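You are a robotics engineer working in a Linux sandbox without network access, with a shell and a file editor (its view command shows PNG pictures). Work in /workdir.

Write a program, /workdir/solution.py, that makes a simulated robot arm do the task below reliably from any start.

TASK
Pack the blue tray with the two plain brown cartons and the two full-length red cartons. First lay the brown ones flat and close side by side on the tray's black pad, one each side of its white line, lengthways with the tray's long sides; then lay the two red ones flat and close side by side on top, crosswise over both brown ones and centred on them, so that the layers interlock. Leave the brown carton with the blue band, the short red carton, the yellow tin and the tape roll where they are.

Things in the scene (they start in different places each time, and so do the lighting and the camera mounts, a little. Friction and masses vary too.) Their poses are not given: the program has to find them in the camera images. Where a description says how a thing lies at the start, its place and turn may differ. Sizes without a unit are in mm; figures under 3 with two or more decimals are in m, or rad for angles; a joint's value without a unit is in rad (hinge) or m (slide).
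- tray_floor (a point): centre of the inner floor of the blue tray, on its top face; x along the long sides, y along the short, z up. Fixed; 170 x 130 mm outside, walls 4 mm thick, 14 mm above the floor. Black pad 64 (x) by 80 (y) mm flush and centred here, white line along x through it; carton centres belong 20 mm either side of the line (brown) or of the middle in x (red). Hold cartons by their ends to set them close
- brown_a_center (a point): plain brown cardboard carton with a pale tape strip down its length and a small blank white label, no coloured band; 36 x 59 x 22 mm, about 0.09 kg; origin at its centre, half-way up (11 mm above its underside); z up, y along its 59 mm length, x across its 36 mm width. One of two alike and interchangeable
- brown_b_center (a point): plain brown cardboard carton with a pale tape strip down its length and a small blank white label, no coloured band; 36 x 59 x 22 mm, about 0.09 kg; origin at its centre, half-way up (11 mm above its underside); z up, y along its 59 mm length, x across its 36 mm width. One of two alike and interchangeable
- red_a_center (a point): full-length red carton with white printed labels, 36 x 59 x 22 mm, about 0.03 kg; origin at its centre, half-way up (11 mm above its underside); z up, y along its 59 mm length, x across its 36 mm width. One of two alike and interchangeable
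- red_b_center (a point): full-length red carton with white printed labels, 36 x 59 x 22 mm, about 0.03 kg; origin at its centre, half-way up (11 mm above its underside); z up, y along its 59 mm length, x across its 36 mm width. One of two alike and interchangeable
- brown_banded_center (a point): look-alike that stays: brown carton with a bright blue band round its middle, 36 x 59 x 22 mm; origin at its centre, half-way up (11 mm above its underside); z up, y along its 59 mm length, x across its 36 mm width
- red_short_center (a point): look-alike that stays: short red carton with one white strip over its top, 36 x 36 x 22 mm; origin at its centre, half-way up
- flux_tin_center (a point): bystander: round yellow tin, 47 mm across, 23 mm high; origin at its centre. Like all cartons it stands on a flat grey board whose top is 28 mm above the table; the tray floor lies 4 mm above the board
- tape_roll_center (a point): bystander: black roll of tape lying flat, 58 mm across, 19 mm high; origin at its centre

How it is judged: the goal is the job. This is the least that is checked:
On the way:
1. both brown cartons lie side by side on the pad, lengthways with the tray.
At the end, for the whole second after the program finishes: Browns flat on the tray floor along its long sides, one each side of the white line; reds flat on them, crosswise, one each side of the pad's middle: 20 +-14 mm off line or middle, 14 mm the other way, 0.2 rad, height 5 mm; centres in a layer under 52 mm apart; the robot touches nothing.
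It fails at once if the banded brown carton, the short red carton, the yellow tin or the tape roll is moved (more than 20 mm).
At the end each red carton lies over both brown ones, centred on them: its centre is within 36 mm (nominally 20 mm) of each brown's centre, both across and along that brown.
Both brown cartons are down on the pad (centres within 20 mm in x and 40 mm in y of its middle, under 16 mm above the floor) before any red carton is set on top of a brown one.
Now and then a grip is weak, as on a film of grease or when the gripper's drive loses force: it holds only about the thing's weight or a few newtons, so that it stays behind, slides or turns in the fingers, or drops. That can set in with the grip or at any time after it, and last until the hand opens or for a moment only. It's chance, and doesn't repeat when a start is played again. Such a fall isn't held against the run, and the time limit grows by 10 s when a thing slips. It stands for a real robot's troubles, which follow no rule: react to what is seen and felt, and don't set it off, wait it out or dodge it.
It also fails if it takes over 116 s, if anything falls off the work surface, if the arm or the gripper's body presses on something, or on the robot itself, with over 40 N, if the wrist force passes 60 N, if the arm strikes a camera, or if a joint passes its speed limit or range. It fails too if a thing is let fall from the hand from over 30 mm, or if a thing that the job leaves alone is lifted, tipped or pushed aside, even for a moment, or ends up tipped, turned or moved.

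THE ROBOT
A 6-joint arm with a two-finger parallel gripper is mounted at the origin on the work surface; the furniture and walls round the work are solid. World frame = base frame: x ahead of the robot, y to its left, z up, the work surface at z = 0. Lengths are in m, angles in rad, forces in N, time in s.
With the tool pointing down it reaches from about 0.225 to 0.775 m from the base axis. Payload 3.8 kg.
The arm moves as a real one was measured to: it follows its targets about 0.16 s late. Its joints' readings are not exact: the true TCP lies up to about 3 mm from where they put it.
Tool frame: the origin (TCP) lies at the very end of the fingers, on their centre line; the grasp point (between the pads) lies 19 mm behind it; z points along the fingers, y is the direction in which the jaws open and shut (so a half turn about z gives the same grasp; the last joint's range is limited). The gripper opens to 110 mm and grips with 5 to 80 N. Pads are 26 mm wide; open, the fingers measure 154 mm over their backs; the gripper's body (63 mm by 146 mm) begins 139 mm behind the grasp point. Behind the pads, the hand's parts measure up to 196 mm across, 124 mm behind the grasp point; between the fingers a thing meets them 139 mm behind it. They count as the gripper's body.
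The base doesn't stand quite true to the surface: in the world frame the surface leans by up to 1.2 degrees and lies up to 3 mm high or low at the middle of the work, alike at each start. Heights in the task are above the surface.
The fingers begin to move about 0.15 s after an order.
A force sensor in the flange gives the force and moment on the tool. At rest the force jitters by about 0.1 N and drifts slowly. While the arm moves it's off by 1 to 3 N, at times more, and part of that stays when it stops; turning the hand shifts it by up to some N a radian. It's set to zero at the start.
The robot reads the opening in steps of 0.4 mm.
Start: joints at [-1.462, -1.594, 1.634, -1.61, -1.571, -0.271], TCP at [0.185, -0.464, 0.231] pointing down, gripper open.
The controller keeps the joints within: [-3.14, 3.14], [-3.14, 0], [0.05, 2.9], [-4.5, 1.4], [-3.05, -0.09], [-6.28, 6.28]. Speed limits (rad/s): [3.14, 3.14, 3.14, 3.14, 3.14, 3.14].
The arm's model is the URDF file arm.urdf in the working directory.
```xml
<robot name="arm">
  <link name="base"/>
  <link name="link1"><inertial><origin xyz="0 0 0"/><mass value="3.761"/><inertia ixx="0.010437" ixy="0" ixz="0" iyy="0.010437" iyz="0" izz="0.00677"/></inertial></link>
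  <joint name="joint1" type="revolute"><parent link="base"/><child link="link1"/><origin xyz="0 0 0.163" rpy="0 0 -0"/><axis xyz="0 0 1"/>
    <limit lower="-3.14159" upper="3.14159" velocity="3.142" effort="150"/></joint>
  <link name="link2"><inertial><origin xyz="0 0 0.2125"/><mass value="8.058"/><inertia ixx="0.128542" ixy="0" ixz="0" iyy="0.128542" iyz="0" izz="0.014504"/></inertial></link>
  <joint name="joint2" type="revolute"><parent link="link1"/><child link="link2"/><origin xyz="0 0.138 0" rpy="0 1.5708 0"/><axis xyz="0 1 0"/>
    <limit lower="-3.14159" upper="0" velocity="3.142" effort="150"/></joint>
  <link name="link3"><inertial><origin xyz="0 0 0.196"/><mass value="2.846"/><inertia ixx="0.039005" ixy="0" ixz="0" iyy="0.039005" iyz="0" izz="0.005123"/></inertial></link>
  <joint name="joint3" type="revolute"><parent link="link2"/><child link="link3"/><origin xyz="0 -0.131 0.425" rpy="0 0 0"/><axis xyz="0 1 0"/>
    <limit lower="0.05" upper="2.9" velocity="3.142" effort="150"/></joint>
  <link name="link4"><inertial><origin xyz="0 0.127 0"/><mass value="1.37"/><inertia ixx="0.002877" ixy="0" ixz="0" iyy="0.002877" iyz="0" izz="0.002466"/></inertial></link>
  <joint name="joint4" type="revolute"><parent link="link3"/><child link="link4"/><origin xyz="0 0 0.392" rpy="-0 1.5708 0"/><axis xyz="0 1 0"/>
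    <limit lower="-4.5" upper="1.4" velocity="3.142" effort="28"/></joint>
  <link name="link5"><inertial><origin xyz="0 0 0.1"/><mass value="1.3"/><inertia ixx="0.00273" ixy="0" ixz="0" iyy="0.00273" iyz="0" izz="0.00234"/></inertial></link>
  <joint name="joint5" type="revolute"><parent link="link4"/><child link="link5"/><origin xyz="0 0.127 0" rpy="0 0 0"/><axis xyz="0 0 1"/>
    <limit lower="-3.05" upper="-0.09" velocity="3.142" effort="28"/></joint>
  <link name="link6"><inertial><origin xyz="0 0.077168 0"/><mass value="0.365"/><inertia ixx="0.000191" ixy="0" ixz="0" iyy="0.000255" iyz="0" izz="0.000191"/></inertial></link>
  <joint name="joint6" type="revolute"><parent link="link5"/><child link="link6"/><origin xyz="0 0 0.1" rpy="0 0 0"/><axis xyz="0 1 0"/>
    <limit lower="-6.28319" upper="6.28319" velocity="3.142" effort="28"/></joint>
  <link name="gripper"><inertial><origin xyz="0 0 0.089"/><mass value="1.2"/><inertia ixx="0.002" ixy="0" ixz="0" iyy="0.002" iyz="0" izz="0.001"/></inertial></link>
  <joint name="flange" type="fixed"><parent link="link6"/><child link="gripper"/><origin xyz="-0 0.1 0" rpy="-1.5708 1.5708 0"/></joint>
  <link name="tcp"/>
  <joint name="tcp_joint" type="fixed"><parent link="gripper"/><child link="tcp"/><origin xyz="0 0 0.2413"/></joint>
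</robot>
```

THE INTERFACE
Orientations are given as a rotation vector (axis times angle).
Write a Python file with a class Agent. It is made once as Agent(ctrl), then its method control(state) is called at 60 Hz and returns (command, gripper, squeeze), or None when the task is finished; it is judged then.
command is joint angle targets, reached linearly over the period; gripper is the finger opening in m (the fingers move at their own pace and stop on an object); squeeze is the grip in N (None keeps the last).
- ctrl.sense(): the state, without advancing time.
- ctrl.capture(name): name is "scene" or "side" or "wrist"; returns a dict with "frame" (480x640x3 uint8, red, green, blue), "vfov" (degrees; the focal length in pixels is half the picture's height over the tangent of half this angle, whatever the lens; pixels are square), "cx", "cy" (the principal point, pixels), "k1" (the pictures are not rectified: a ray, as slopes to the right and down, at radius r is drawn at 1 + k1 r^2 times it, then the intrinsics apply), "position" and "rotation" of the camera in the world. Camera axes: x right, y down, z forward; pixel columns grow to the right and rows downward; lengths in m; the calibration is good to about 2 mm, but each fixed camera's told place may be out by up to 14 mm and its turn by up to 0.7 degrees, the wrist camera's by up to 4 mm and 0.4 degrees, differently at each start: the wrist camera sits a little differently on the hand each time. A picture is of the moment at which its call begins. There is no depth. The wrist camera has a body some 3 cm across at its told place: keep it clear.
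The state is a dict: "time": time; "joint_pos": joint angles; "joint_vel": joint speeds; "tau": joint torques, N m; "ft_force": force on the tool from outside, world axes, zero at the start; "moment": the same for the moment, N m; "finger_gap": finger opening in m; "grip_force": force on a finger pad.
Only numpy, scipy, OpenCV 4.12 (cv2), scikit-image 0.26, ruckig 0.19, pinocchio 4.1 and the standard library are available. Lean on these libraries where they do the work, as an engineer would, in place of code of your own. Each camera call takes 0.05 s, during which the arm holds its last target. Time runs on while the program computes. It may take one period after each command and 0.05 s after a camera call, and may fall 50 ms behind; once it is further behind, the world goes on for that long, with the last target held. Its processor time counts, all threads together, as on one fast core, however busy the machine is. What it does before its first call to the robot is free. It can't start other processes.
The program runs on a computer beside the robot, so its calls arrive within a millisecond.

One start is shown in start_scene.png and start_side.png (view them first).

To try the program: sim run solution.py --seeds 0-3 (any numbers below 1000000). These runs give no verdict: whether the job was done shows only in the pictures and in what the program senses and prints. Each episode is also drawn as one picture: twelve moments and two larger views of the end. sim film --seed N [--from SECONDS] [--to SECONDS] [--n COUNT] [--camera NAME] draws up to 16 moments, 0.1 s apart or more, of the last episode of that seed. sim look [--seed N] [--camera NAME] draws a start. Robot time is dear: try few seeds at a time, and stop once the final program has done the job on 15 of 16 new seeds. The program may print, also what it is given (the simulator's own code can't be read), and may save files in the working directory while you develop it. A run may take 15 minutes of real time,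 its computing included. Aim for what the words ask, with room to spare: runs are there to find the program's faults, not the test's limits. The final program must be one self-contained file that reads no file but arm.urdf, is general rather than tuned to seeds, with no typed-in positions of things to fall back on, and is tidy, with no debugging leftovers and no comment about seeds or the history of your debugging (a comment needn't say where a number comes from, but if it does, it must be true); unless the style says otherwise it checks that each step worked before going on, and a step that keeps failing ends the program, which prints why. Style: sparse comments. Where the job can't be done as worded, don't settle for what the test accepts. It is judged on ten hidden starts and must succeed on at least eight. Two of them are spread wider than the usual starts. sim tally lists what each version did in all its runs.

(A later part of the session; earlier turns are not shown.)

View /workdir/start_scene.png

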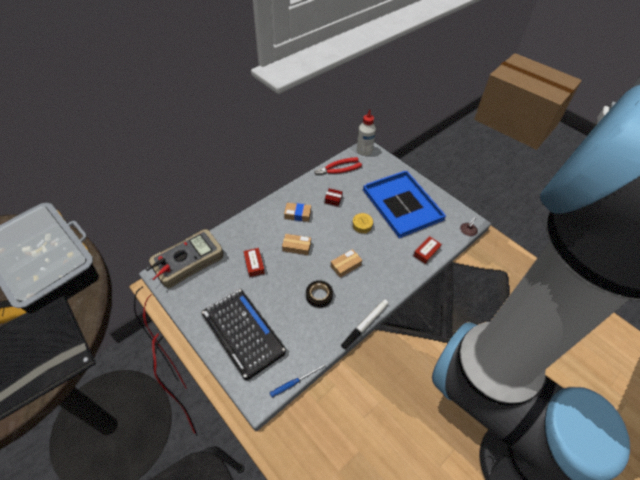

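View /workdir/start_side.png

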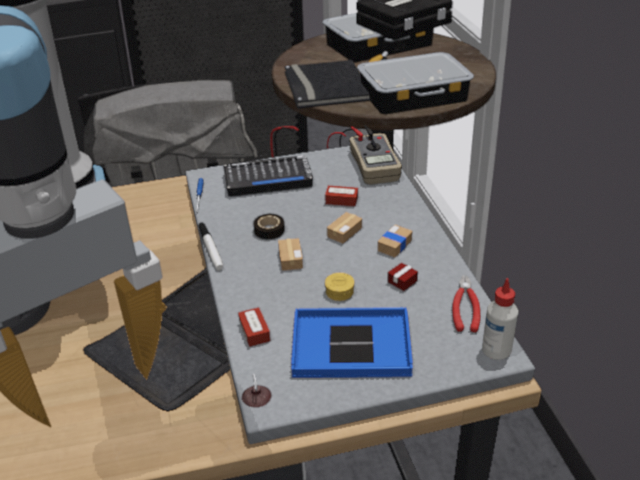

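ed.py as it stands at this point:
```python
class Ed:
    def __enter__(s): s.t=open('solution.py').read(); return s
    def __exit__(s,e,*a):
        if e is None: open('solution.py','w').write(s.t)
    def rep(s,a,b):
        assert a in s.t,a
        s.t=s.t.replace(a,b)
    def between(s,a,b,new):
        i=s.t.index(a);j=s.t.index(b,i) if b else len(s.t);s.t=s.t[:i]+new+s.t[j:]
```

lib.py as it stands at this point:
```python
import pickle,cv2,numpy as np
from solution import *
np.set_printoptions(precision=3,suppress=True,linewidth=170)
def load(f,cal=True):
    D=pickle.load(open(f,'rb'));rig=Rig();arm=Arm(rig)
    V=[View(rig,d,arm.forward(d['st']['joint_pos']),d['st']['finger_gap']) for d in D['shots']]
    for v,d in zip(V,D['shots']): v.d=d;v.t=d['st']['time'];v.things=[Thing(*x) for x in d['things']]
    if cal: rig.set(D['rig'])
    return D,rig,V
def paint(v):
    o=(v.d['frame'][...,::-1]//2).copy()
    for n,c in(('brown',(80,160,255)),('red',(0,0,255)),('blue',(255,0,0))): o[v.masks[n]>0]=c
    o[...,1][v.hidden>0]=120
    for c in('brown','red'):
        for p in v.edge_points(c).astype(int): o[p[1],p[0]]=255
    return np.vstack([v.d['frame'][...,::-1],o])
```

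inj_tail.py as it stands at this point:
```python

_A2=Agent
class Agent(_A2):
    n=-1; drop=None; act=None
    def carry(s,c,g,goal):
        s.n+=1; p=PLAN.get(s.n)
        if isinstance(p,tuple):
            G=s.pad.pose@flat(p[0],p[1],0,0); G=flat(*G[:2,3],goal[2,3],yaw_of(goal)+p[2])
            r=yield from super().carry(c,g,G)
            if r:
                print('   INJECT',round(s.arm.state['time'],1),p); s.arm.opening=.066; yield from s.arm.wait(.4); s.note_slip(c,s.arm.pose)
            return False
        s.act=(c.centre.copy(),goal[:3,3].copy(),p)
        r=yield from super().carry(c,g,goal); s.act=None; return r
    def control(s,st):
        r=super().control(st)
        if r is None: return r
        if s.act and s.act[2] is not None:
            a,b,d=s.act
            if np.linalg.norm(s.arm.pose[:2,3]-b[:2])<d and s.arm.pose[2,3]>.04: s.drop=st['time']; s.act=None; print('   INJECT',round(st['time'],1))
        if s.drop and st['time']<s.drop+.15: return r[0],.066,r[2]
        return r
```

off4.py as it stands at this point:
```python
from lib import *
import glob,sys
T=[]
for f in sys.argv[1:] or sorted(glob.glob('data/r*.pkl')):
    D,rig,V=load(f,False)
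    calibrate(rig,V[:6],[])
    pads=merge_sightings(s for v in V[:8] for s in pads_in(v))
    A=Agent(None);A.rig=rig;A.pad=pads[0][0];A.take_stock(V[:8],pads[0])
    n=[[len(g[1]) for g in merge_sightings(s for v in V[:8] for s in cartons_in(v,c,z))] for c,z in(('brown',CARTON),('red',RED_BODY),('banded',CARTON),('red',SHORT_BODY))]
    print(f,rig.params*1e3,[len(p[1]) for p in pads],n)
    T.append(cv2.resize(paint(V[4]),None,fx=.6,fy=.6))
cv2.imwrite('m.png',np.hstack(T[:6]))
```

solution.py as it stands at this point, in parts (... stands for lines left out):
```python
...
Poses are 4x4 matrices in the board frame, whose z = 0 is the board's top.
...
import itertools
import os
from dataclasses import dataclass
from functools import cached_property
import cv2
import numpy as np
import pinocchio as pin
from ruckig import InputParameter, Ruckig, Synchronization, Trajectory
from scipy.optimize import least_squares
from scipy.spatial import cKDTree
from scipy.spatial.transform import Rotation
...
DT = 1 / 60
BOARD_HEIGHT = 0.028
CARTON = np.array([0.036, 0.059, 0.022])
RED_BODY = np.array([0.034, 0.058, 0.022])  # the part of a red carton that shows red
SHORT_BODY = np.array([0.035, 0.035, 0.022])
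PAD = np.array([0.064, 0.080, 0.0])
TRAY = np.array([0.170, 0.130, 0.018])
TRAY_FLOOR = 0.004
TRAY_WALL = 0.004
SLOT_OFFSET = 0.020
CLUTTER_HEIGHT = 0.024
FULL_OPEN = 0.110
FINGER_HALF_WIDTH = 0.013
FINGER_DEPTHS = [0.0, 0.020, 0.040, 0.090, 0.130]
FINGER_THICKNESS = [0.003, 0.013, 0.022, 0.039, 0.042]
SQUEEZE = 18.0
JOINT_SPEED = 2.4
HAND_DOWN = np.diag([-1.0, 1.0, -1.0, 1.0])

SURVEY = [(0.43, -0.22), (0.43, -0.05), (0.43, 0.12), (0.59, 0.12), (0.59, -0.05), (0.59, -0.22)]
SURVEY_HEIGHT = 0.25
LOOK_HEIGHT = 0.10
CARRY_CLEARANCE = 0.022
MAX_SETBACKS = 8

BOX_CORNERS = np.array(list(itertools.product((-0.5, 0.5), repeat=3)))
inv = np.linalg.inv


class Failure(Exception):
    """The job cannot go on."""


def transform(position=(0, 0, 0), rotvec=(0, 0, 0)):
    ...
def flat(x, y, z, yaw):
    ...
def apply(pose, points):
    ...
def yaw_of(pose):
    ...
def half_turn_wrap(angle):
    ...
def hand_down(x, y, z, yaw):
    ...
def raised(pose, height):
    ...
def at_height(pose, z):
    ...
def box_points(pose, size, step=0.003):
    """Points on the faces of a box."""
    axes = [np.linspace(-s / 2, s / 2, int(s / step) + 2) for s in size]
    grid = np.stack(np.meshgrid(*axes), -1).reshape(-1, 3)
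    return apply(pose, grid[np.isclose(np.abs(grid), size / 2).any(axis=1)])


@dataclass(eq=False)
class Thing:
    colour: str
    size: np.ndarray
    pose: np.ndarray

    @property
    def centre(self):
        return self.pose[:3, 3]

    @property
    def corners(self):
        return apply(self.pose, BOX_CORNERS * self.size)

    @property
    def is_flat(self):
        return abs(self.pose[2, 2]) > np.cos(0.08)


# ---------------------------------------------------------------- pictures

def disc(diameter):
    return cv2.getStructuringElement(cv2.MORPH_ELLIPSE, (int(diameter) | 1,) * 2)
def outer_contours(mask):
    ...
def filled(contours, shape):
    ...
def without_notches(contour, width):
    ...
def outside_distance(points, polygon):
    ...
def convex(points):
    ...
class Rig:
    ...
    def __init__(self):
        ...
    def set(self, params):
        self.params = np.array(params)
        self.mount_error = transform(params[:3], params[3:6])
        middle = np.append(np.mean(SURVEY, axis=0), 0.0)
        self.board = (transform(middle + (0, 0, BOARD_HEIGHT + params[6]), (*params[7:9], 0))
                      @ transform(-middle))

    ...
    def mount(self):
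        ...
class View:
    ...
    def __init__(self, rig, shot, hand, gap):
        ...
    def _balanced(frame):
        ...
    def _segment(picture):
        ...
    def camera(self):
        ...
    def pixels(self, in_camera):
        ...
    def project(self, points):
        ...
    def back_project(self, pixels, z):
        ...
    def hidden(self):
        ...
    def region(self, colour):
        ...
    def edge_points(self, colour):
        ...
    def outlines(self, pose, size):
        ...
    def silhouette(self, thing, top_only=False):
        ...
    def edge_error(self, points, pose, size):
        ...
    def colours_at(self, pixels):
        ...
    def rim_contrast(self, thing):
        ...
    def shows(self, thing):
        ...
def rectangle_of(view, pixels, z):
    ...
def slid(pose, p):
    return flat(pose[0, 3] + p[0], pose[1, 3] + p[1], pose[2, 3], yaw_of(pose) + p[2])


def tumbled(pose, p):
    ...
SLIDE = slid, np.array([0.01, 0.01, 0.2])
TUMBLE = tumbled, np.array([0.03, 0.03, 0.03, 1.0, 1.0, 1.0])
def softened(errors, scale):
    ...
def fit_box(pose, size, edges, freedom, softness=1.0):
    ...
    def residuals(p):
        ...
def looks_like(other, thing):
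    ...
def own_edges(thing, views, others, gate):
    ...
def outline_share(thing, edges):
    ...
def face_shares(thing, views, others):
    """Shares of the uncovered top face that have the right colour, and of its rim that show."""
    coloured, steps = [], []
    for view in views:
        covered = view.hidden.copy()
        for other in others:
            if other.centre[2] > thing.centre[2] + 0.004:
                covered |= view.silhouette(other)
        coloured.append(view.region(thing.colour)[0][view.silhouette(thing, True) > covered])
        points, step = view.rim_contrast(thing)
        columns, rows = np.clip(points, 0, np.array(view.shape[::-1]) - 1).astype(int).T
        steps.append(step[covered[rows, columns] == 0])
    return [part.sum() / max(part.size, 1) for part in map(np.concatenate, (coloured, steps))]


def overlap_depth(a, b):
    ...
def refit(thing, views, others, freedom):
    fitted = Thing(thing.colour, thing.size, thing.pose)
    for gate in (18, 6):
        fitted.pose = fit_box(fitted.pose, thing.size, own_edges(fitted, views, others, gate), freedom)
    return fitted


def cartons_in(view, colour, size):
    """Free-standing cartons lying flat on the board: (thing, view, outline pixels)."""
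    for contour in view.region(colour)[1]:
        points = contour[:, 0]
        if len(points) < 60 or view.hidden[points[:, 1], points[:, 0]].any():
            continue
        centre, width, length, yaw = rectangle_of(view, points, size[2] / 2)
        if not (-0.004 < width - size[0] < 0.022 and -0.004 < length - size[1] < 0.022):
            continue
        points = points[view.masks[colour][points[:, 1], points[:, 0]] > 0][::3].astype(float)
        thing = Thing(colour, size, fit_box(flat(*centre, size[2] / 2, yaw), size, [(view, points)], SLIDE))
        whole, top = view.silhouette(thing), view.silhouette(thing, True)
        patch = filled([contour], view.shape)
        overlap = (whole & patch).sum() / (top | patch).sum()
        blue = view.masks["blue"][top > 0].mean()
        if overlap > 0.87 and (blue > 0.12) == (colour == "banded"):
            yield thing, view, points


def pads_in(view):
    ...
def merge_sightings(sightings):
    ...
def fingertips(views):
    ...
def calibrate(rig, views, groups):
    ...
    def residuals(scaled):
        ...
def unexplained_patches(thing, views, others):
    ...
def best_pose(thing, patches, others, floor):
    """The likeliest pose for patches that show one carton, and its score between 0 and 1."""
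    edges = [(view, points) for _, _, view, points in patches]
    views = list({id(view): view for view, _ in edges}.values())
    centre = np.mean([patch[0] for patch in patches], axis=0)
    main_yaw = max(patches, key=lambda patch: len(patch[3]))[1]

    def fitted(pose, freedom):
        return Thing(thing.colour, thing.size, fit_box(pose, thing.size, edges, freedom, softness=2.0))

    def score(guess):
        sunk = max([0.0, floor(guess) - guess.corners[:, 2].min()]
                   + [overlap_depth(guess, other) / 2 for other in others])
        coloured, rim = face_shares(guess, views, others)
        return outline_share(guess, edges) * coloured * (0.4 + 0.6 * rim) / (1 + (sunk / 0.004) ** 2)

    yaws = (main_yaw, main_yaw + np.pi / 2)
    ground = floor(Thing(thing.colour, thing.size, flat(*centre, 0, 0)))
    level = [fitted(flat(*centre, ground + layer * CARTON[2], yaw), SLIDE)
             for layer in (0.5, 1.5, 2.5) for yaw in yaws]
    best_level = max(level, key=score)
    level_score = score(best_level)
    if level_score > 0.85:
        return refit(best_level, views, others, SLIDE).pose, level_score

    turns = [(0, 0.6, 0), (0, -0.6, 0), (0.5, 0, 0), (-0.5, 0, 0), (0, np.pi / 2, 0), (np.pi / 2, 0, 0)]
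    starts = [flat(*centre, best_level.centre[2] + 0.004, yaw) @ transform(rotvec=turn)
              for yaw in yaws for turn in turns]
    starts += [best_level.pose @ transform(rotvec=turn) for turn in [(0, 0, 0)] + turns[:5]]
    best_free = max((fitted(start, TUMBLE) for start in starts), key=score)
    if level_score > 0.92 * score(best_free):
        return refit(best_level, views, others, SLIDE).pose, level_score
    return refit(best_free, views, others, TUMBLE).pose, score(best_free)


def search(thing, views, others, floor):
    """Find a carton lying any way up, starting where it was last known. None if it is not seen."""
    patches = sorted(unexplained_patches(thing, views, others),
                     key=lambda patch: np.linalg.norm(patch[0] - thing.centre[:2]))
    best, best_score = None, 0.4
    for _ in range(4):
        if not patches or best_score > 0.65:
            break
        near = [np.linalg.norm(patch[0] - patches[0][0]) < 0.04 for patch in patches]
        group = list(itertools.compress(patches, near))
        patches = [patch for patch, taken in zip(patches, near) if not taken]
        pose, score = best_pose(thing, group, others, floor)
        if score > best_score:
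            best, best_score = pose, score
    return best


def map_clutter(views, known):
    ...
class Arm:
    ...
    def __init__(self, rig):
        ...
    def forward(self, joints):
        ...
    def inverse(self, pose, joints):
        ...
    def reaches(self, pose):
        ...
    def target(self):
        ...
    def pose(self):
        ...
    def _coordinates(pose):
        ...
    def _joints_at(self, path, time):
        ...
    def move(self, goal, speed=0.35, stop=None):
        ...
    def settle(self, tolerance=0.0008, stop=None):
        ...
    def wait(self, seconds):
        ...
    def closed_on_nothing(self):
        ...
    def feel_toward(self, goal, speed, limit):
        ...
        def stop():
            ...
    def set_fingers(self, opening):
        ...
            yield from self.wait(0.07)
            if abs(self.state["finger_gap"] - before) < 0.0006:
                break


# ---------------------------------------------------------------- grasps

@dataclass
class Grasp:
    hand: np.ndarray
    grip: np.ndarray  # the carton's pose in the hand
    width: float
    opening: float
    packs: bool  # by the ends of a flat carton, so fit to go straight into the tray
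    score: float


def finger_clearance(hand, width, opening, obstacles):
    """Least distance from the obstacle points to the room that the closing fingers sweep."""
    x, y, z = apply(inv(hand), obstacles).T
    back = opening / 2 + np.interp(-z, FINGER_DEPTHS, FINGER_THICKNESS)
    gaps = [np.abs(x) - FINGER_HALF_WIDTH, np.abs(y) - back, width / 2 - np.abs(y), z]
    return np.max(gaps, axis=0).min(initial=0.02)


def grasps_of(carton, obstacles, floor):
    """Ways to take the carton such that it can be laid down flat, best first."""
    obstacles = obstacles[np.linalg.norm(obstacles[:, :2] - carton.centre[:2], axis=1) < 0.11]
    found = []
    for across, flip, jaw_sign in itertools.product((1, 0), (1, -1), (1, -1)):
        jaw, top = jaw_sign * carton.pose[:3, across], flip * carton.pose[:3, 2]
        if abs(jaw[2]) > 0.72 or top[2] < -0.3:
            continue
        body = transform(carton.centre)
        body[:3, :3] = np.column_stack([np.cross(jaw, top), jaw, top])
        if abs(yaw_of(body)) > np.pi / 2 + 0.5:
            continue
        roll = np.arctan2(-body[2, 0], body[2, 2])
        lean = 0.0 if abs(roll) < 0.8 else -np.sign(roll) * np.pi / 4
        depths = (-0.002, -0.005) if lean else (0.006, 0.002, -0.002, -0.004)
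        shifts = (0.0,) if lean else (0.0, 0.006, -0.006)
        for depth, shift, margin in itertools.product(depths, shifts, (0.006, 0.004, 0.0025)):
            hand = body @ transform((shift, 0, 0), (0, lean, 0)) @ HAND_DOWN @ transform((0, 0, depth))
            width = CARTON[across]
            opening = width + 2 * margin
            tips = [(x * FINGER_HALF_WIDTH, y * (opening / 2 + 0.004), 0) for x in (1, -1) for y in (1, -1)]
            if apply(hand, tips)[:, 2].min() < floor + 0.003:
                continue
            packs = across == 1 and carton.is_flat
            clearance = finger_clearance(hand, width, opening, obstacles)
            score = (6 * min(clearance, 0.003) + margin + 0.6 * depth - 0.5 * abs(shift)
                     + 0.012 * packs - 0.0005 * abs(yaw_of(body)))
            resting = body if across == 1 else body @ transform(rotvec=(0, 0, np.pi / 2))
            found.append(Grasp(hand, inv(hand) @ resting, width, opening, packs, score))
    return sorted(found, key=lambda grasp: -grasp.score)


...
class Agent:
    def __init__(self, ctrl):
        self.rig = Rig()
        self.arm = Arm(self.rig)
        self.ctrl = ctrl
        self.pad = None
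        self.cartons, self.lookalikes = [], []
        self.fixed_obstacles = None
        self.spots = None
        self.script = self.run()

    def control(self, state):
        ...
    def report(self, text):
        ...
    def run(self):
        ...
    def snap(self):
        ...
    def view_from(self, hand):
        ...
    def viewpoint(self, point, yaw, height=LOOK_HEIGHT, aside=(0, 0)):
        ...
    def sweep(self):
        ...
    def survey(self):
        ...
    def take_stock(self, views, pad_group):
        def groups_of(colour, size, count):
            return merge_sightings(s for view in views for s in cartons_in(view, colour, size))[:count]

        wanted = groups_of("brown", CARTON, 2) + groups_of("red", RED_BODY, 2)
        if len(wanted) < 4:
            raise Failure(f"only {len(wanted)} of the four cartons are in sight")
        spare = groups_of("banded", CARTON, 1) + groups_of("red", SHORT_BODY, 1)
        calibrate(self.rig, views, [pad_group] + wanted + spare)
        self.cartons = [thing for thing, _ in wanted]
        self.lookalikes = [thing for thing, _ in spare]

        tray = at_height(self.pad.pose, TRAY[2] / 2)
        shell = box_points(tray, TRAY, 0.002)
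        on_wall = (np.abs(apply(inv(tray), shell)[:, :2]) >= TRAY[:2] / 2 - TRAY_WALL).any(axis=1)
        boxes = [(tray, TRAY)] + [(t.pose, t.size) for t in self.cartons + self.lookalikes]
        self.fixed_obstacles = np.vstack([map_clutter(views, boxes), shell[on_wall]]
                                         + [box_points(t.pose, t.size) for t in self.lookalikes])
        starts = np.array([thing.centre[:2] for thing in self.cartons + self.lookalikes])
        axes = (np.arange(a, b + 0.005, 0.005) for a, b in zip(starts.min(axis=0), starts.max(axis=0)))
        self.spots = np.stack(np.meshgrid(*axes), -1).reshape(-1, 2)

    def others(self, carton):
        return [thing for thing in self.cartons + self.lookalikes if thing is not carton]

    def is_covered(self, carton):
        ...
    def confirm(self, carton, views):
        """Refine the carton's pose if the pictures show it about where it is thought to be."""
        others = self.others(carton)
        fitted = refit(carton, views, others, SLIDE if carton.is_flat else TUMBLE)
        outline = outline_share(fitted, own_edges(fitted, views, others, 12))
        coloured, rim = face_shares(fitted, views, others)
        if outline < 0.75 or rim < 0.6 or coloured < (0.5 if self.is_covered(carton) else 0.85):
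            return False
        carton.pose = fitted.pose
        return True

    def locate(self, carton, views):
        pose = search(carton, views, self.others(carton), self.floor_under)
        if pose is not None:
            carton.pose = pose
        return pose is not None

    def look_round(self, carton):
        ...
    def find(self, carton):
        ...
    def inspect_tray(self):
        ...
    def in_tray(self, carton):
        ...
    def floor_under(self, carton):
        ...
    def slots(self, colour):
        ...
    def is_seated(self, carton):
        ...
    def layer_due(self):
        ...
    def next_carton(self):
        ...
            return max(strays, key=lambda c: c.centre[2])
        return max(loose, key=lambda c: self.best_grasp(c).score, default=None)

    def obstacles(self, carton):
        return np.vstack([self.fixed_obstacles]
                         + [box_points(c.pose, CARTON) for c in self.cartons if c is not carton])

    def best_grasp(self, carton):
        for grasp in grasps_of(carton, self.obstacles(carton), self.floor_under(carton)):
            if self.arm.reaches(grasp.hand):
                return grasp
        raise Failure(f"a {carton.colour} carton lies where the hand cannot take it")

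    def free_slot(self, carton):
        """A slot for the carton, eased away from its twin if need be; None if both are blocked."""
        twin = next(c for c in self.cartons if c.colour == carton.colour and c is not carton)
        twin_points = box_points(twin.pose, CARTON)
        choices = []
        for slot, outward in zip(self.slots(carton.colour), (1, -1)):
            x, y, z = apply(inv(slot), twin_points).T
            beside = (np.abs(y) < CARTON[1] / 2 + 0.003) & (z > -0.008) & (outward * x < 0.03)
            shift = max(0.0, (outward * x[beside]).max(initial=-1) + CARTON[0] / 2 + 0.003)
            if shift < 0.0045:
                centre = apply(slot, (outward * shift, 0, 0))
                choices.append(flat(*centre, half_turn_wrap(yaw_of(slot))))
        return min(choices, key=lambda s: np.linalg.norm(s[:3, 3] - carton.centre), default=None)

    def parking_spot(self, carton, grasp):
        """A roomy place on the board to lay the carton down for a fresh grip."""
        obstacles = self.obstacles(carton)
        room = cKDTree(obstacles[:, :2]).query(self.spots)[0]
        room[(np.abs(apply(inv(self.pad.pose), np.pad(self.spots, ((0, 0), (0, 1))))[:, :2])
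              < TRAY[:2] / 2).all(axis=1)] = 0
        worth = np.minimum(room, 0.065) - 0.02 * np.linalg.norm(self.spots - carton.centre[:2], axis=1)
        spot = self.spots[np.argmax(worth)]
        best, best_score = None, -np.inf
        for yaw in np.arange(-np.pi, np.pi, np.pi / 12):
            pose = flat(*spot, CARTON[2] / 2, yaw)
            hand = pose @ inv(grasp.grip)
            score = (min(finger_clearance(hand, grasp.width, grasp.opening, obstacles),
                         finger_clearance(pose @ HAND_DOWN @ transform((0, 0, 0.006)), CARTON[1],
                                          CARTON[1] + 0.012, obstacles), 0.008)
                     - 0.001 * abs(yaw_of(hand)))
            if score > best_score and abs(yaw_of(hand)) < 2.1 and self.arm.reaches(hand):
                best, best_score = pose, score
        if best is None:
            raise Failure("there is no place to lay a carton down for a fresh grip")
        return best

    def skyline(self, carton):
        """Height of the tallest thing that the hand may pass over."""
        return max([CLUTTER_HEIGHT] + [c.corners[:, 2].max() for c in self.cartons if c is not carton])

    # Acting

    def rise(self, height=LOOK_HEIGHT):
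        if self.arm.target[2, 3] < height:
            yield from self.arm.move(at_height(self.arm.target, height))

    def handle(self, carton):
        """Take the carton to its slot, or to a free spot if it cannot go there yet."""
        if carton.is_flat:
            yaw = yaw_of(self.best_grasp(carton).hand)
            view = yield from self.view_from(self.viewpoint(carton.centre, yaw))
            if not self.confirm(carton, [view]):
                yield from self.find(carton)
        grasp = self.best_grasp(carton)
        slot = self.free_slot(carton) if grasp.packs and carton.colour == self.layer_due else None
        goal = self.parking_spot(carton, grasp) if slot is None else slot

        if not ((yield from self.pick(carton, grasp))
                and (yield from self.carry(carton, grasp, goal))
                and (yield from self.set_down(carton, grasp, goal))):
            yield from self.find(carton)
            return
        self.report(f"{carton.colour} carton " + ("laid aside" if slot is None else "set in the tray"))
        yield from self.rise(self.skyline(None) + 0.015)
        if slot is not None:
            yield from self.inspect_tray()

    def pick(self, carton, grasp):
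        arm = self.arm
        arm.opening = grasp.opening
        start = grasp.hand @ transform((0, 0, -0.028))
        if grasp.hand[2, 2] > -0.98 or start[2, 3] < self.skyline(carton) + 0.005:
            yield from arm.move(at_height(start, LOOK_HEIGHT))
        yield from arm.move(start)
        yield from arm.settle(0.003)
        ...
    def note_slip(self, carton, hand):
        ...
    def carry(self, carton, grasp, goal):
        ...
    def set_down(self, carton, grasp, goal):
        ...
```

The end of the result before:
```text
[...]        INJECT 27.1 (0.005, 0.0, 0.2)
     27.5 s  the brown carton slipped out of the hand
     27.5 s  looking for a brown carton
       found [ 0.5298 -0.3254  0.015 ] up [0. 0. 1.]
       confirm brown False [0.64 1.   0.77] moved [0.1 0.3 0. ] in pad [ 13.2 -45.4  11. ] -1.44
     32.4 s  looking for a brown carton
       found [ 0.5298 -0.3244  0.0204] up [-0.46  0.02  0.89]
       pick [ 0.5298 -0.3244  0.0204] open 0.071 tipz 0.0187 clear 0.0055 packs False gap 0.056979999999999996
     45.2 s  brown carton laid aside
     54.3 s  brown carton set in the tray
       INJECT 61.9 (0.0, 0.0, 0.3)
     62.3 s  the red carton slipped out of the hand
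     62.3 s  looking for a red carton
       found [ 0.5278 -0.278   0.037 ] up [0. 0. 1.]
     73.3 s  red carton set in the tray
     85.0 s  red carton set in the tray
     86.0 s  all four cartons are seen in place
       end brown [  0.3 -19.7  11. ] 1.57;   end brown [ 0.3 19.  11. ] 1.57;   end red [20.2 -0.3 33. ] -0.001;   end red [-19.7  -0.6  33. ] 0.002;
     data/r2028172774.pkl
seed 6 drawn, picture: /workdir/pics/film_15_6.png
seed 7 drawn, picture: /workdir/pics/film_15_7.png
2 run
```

```bash
cd /workdir; python3 off7.py data/r2026233775.pkl data/r2028172774.pkl data/r1938363327.pkl
```

View /workdir/m.png

```text
data/r2026233775.pkl
 34.6 brown [0.488 0.165 0.022] [ 0.468 -0.01   0.883] [np.float64(0.96)] 0.60s
 65.7 red [0.49  0.119 0.037] [0. 0. 1.] [np.float64(0.96)] 0.12s
data/r2028172774.pkl
 29.0 brown [ 0.53  -0.325  0.015] [0. 0. 1.] [np.float64(0.69)] 0.50s
 33.2 brown [ 0.53  -0.324  0.02 ] [-0.46   0.016  0.888] [np.float64(0.74)] 0.52s
 63.6 red [ 0.528 -0.278  0.037] [0. 0. 1.] [np.float64(0.97)] 0.12s
data/r1938363327.pkl
 19.1 brown [ 0.543 -0.254  0.015] [0. 0. 1.] [np.float64(0.95)] 0.09s
 37.7 brown [ 0.475 -0.083  0.011] [0. 0. 1.] [np.float64(0.96)] 0.09s
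 58.2 red [ 0.565 -0.267  0.015] [0. 0. 1.] [np.float64(0.95)] 0.12s
```

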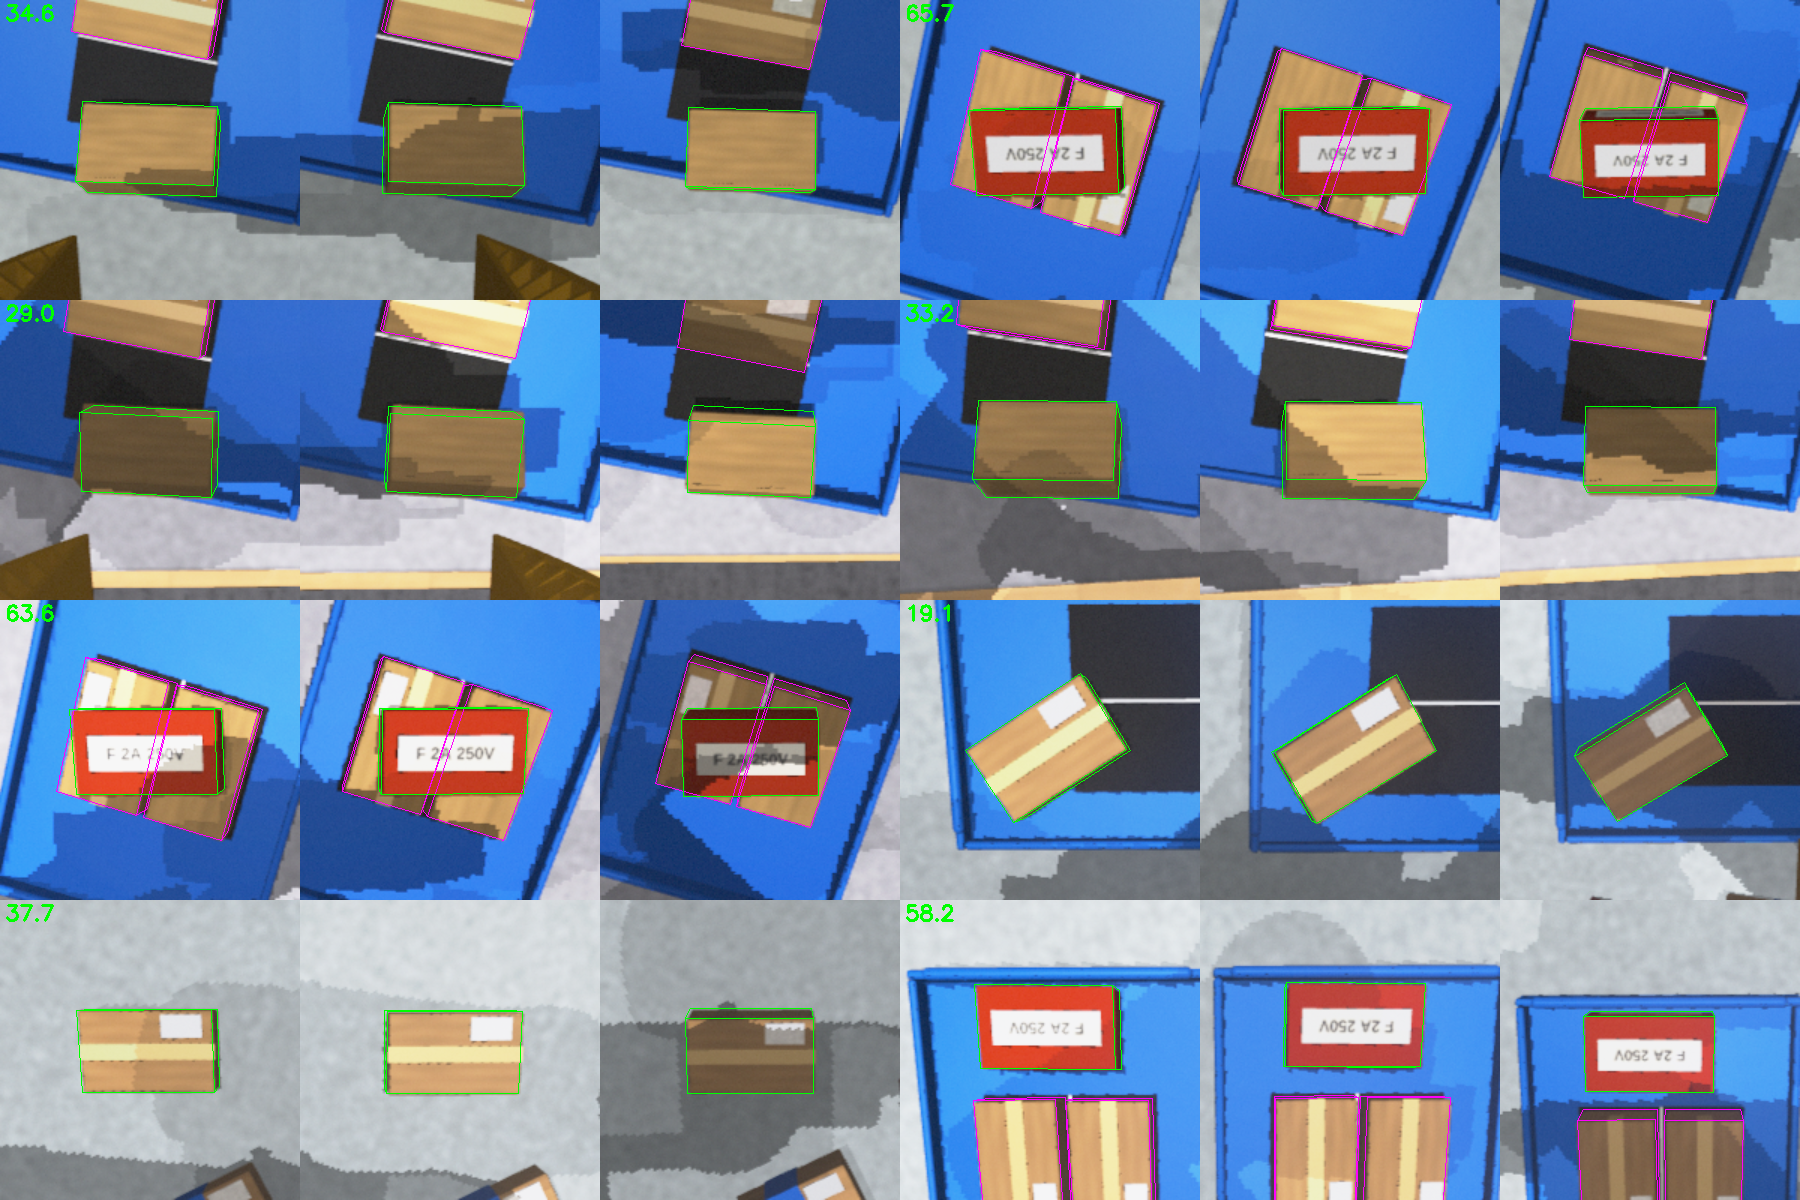

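```bash
cd /workdir; python3 - <<'E'
from ed import Ed
with Ed() as e:
    e.rep('''        return abs(self.pose[2, 2]) > np.cos(0.08)
''','''        return abs(self.pose[2, 2]) > np.cos(0.08)

    @property
    def is_level(self):
        """Whether it rests squarely on any one of its faces."""
        return np.abs(self.pose[2, :3]).max() > np.cos(0.08)
''')
    e.rep('''    return flat(pose[0, 3] + p[0], pose[1, 3] + p[1], pose[2, 3], yaw_of(pose) + p[2])''','''    return transform(pose[:3, 3] + (p[0], p[1], 0), (0, 0, p[2])) @ transform(-pose[:3, 3]) @ pose''')
    e.rep('SLIDE if carton.is_flat else TUMBLE','SLIDE if carton.is_level else TUMBLE')
    e.rep('''def cartons_in''','''def top_side_out(thing, views):
    """The pose, turned over if need be so that its z points out of the face with tape or label."""
    facing = [thing.pose[:3, 2] @ (view.camera[:3, 3] - thing.centre) for view in views]
    best = np.argmax(np.abs(facing))
    view, side = views[best], np.sign(facing[best])

    def paleness(offsets):
        points = [(x, y, side * CARTON[2] / 2) for x in offsets for y in np.linspace(-0.018, 0.018, 9)]
        colours = view.colours_at(view.project(apply(thing.pose, points)))
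        return np.median(colours[:, 1] / (colours[:, 0] + 0.01))

    marked = paleness((-0.001, 0.001)) > paleness((-0.013, 0.013)) + 0.035
    return thing.pose if marked == (side > 0) else thing.pose @ transform(rotvec=(0, np.pi, 0))


def cartons_in''')
    e.rep('(0.4 + 0.6 * rim)','(0.6 + 0.4 * rim)')
    e.rep('if level_score > 0.85:','if level_score > 0.9:')
    e.rep('level_score > 0.92 * score','level_score > 0.94 * score')
    e.rep('best, best_score = None, 0.4','best, best_score = None, 0.45')
    e.rep('best_score > 0.65','best_score > 0.7')
    e.rep('''        carton.pose = fitted.pose
        return True
''','''        carton.pose = fitted.pose
        return True
''')
    e.rep('''        if pose is not None:
            carton.pose = pose
        return pose is not None
''','''        if pose is None:
            return False
        carton.pose = pose
        carton.pose = top_side_out(carton, [view for view in views if view.shows(carton)] or views)
        return True
''')
    e.between('@dataclass\nclass Grasp','def finger_clearance','''@dataclass
class Grasp:
    hand: np.ndarray  # the hand's pose at the pick
    grip: np.ndarray  # the carton's pose in the hand
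    release: np.ndarray  # the hand's pose when the carton stands on the origin, jaws along y
    width: float
    opening: float
    packs: bool  # whether the carton can go straight into the tray
    score: float


''')
    e.between('def grasps_of','# ------','''def lowest_tip(hand, opening):
    tips = [(x * FINGER_HALF_WIDTH, y * (opening / 2 + 0.004), 0) for x in (1, -1) for y in (1, -1)]
    return apply(hand, tips)[:, 2].min()


def leans_outward(hand):
    """Whether the hand's body dips over the board's rim, where tall things stand."""
    body = apply(hand, (0, 0, -0.16))
    return hand[2, 2] > -np.cos(0.5) and np.linalg.norm(body[:2] - MIDDLE[:2]) > 0.24


def grasps_of(carton, obstacles, floor, want_top_up):
    """Ways to take the carton and lay it on a face, turning it up to a quarter turn; best first."""
    obstacles = obstacles[np.linalg.norm(obstacles[:, :2] - carton.centre[:2], axis=1) < 0.11]
    found = []
    for (jaw_axis, up_axis), jaw_sign, up_sign in itertools.product(((1, 2), (1, 0), (0, 2)), (1, -1), (1, -1)):
        jaw, up = jaw_sign * carton.pose[:3, jaw_axis], up_sign * carton.pose[:3, up_axis]
        body = transform(carton.centre)
        body[:3, :3] = np.column_stack([np.cross(jaw, up), jaw, up])
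        if abs(jaw[2]) > 0.72 or up[2] < -0.3 or abs(yaw_of(body)) > np.pi / 2 + 0.5:
            continue
        uprightness = 0 if up_axis == 0 else up_sign if want_top_up else 1
        packs = jaw_axis == 1 and uprightness == 1 and carton.is_flat
        lean = np.arctan2(body[2, 0], body[2, 2]) / 2
        width = CARTON[jaw_axis]
        for depth, shift, margin in itertools.product((0.006, 0.002, -0.002, -0.005), (0, 0.006, -0.006),
                                                      (0.006, 0.004, 0.0025)):
            relative = transform((shift, 0, 0), (0, lean, 0)) @ HAND_DOWN @ transform((0, 0, depth))
            hand, release = body @ relative, raised(relative, CARTON[up_axis] / 2)
            opening = width + 2 * margin
            if min(lowest_tip(hand, opening) - floor, lowest_tip(release, opening)) < 0.003 or leans_outward(hand):
                continue
            clearance = finger_clearance(hand, width, opening, obstacles)
            score = (6 * min(clearance, 0.003) + margin + 0.6 * depth - 0.5 * abs(shift) + 0.02 * uprightness
                     + 0.012 * packs + 0.002 * jaw_axis - 0.0005 * abs(yaw_of(body)))
            found.append(Grasp(hand, inv(hand) @ carton.pose, release, width, opening, packs, score))
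    return sorted(found, key=lambda grasp: -grasp.score)


''')
    e.rep('SURVEY_HEIGHT = 0.25\n','MIDDLE = np.append(np.mean(SURVEY, axis=0), 0.0)\nSURVEY_HEIGHT = 0.25\n')
    e.rep('MAX_SETBACKS = 8\n','MAX_SETBACKS = 8\nTIME_LIMIT = 116.0\nTIME_PER_MOVE = 12.0\n')
    e.rep('''        middle = np.append(np.mean(SURVEY, axis=0), 0.0)
        self.board = (transform(middle + (0, 0, BOARD_HEIGHT + params[6]), (*params[7:9], 0))
                      @ transform(-middle))''','''        self.board = (transform(MIDDLE + (0, 0, BOARD_HEIGHT + params[6]), (*params[7:9], 0))
                      @ transform(-MIDDLE))''')
    e.between('        shell = box_points','        starts = np','''        for axis, side in itertools.product((0, 1), (1, -1)):
            size, offset = TRAY.copy(), np.zeros(3)
            size[axis], offset[axis] = TRAY_WALL, side * (TRAY[axis] - TRAY_WALL) / 2
            self.walls.append(Thing("wall", size, tray @ transform(offset)))
        boxes = [(tray, TRAY)] + [(t.pose, t.size) for t in self.cartons + self.lookalikes]
        self.fixed_obstacles = np.vstack([map_clutter(views, boxes)]
                                         + [box_points(t.pose, t.size) for t in self.lookalikes + self.walls])
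''')
    e.rep('self.cartons, self.lookalikes = [], []','self.cartons, self.lookalikes, self.walls = [], [], []')
    e.rep('self.cartons + self.lookalikes if thing is not carton','self.cartons + self.lookalikes + self.walls if thing is not carton')
    e.rep('''            if other.centre[2] > thing.centre[2] + 0.004:''','''            if other.centre[2] > thing.centre[2] + 0.004:''')
    e.rep('''        return False

    @property
    def layer_due''','''        return False

    @property
    def has_spare_time(self):
        """Whether there is time to turn a carton that has landed upside down."""
        moves = 2 + sum(not self.is_seated(carton) for carton in self.cartons)
        return self.arm.state["time"] + moves * TIME_PER_MOVE < TIME_LIMIT

    @property
    def layer_due''')
    e.between('    def best_grasp','    def free_slot','''    def reachable_grasp(self, carton, obstacles):
        grasps = grasps_of(carton, obstacles, self.floor_under(carton), self.has_spare_time)
        return next((grasp for grasp in grasps if self.arm.reaches(grasp.hand)), None)

    def best_grasp(self, carton):
        grasp = self.reachable_grasp(carton, self.obstacles(carton))
        if grasp is None:
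            raise Failure(f"a {carton.colour} carton lies where the hand cannot take it")
        return grasp

''')
    e.rep('''        """A slot for the carton, eased away from its twin if need be; None if both are blocked."""''','''        """The carton's footing in a slot, eased away from its twin if need be; None if blocked."""''')
    e.rep('centre = apply(slot, (outward * shift, 0, 0))','centre = apply(slot, (outward * shift, 0, -CARTON[2] / 2))')
    e.between('    def parking_spot','    def skyline','''    def parking_spot(self, carton, grasp):
        """A roomy footing on the board, turned so that the next grip is a good one."""
        obstacles = self.obstacles(carton)
        room = cKDTree(np.vstack([obstacles, self.pad.corners])[:, :2]).query(self.spots)[0]
        detour = np.linalg.norm(self.spots - (MIDDLE[:2] + carton.centre[:2]) / 2, axis=1)
        spot = self.spots[np.argmax(np.minimum(room, 0.06) - 0.04 * detour)]
        best, best_score = None, -np.inf
        for yaw in np.arange(-np.pi / 2, np.pi / 2 + 0.01, np.pi / 8):
            footing = flat(*spot, 0, yaw)
            hand = footing @ grasp.release
            if leans_outward(hand) or not self.arm.reaches(hand):
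                continue
            regrasp = self.reachable_grasp(Thing(carton.colour, carton.size, hand @ grasp.grip), obstacles)
            if regrasp is None:
                continue
            clearance = finger_clearance(hand, grasp.width, grasp.opening, obstacles)
            score = regrasp.score + 6 * min(clearance, 0.005) - 0.001 * abs(yaw - yaw_of(grasp.hand))
            if score > best_score:
                best, best_score = footing, score
        if best is None:
            raise Failure("there is no place to lay a carton down for a fresh grip")
        return best

''')
    e.between('    def handle','    def pick','''    def handle(self, carton):
        """Take the carton to its slot, or to a free spot if it cannot go there yet."""
        if carton.is_level:
            yaw = yaw_of(self.best_grasp(carton).hand)
            view = yield from self.view_from(self.viewpoint(carton.centre, yaw))
            if not self.confirm(carton, [view]):
                yield from self.find(carton)
            elif carton.is_flat:
                carton.pose = top_side_out(carton, [view])
        grasp = self.best_grasp(carton)
        slot = self.free_slot(carton) if grasp.packs and carton.colour == self.layer_due else None
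        release = (self.parking_spot(carton, grasp) if slot is None else slot) @ grasp.release

        if not ((yield from self.pick(carton, grasp))
                and (yield from self.carry(carton, grasp, release))
                and (yield from self.set_down(carton, grasp, release))):
            yield from self.find(carton)
            return
        self.report(f"{carton.colour} carton " + ("laid aside" if slot is None else "set in the tray"))
        yield from self.rise(self.skyline(None) + 0.015)
        if slot is not None:
            yield from self.inspect_tray()

''')
    e.between('    def carry',None,'''    def move_holding(self, carton, grasp, hand, speed):
        """Move with the carton in hand. Returns whether it is still there."""
        arm = self.arm
        last_held = arm.pose
        for _ in itertools.chain(arm.move(hand, speed), arm.settle(0.003)):
            if arm.state["finger_gap"] > grasp.width - 0.008:
                last_held = arm.pose
            yield
        if arm.state["finger_gap"] < grasp.width - 0.008:
            yield from arm.wait(0.25)
        if arm.closed_on_nothing:
            self.note_slip(carton, last_held)
        return not arm.closed_on_nothing

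    def carry(self, carton, grasp, release):
        """Lift the carton and bring it over its place. Returns whether it got there."""
        hang = CARTON[2] / 2 if grasp.packs else np.linalg.norm(CARTON) / 2
        height = max(self.skyline(carton) + hang, carton.centre[2]) + CARRY_CLEARANCE
        lifted, over_goal = (raised(hand, height - (hand @ grasp.grip)[2, 3]) for hand in (grasp.hand, release))
        if not (yield from self.move_holding(carton, grasp, lifted, 0.15)):
            return False
        if self.arm.state["grip_force"] < 0.4 * SQUEEZE:
            self.report("the grip has gone weak, so the carton is put back")
            yield from self.set_down(carton, grasp, grasp.hand)
            return False
        return (yield from self.move_holding(carton, grasp, over_goal, 0.3))

    def set_down(self, carton, grasp, hand):
        """Lower the carton until it is felt to land, early if it has slid, and let go."""
        arm = self.arm
        for height, speed, limit in ((0.024, 0.08, 6.0), (0.004, 0.03, 4.0), (-0.003, 0.012, 2.5)):
            if (yield from arm.feel_toward(raised(hand, height), speed, limit)):
                break
        if arm.closed_on_nothing:
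            self.note_slip(carton, hand)
            return False
        carton.pose = hand @ grasp.grip
        yield from arm.set_fingers(grasp.opening)
        yield from arm.move(arm.target @ transform((0, 0, -0.028)), 0.12)
        return True
''')
s=open('inj_tail.py').read()
s=s.replace("G=flat(*G[:2,3],goal[2,3],yaw_of(goal)+p[2])","G=hand_down(*G[:2,3],goal[2,3],yaw_of(goal)+p[2])");open('inj_tail.py','w').write(s)
s=open('off7.py').read()
s=s.replace("    hi=[","""    tray=at_height(A.pad.pose,TRAY[2]/2)
    for axis, side in itertools.product((0, 1), (1, -1)):
        size, offset = TRAY.copy(), np.zeros(3)
        size[axis], offset[axis] = TRAY_WALL, side * (TRAY[axis] - TRAY_WALL) / 2
        A.walls.append(Thing("wall", size, tray @ transform(offset)))
    hi=[""");open('off7.py','w').write(s)
E
python3 off7.py data/r2026233775.pkl data/r2028172774.pkl data/r1938363327.pkl data/r1659055722.pkl
python3 - <<'E'
# margin of the top/bottom test on all close looks
from lib import *
import glob
for f in sorted(glob.glob('data/r*.pkl')):
    D,rig,V=load(f)
    if abs(D['rig'][2])>.01: continue
    out=[]
    for v in V[8:]:
        if v.gap<.1 or abs((inv(rig.board)@v.hand)[2,3]-.1)>.004: continue
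        c=min(v.things[:4],key=lambda c:np.linalg.norm(c.centre[:2]-v.camera[:2,3]))
        def pal(o):
            p=[(x,y,.011*np.sign(c.pose[2,2])) for x in o for y in np.linspace(-.018,.018,9)];k=v.colours_at(v.project(apply(c.pose,p)));return np.median(k[:,1]/(k[:,0]+.01))
        out.append(c.colour[0]+'%.2f'%(pal((-.001,.001))-pal((-.013,.013))))
    print(f,*out)
E
```

```text
data/r2026233775.pkl
 34.6 brown [0.488 0.165 0.022] [-0.468 -0.011 -0.883] [np.float64(0.96)] 0.58s
 65.7 red [0.49  0.119 0.037] [0. 0. 1.] [np.float64(0.96)] 0.14s
data/r2028172774.pkl
 29.0 brown [ 0.53  -0.325  0.02 ] [ 0.478  0.02  -0.878] [np.float64(0.68), np.float64(0.14), np.float64(0.24), np.float64(0.66)] 1.42s
 33.2 brown [ 0.53  -0.324  0.02 ] [ 0.46   0.016 -0.888] [np.float64(0.75)] 0.58s
 63.6 red [ 0.528 -0.278  0.037] [0. 0. 1.] [np.float64(0.97)] 0.14s
data/r1938363327.pkl
 19.1 brown [ 0.543 -0.254  0.015] [0. 0. 1.] [np.float64(0.95)] 0.10s
 37.7 brown [ 0.475 -0.083  0.011] [0. 0. 1.] [np.float64(0.96)] 0.10s
 58.2 red [ 0.565 -0.267  0.015] [0. 0. 1.] [np.float64(0.95)] 0.14s
data/r1659055722.pkl
 18.8 brown [ 0.537 -0.203  0.025] [-0.524  0.161  0.837] [np.float64(0.71)] 0.64s
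 42.7 brown [ 0.482 -0.174  0.011] [0. 0. 1.] [np.float64(0.98)] 0.12s
data/r1366042675.pkl b0.16 b0.13 b0.08 b0.15 r0.63 r0.63 r0.56 r0.63
data/r1433541500.pkl b0.04 b0.17 b0.18 b0.16 r0.62 r0.65 r0.65 r0.65
data/r1435965190.pkl b0.06 b0.15 b0.12 b0.15 r0.60 b0.16 r0.68 r0.67
data/r1463137734.pkl b0.06 b0.09 b0.08 b0.12 r0.64 r0.69 r0.69 r0.69
data/r1659055722.pkl b0.13 b0.09 b0.12 b0.10 b-0.05
data/r1938363327.pkl b0.16 b0.19 b0.04 b0.16 b0.16 b0.19 r0.59 r0.61 r0.62 r0.60 r0.61
data/r2026233775.pkl b0.20 b0.17 b0.20 b0.00 r0.67 r0.66 b0.20 r0.67 r0.67
data/r2028172774.pkl b0.20 b0.07 b0.05 b-0.00 b0.07 r0.66 r0.67 r0.69 r0.68 r0.69
```

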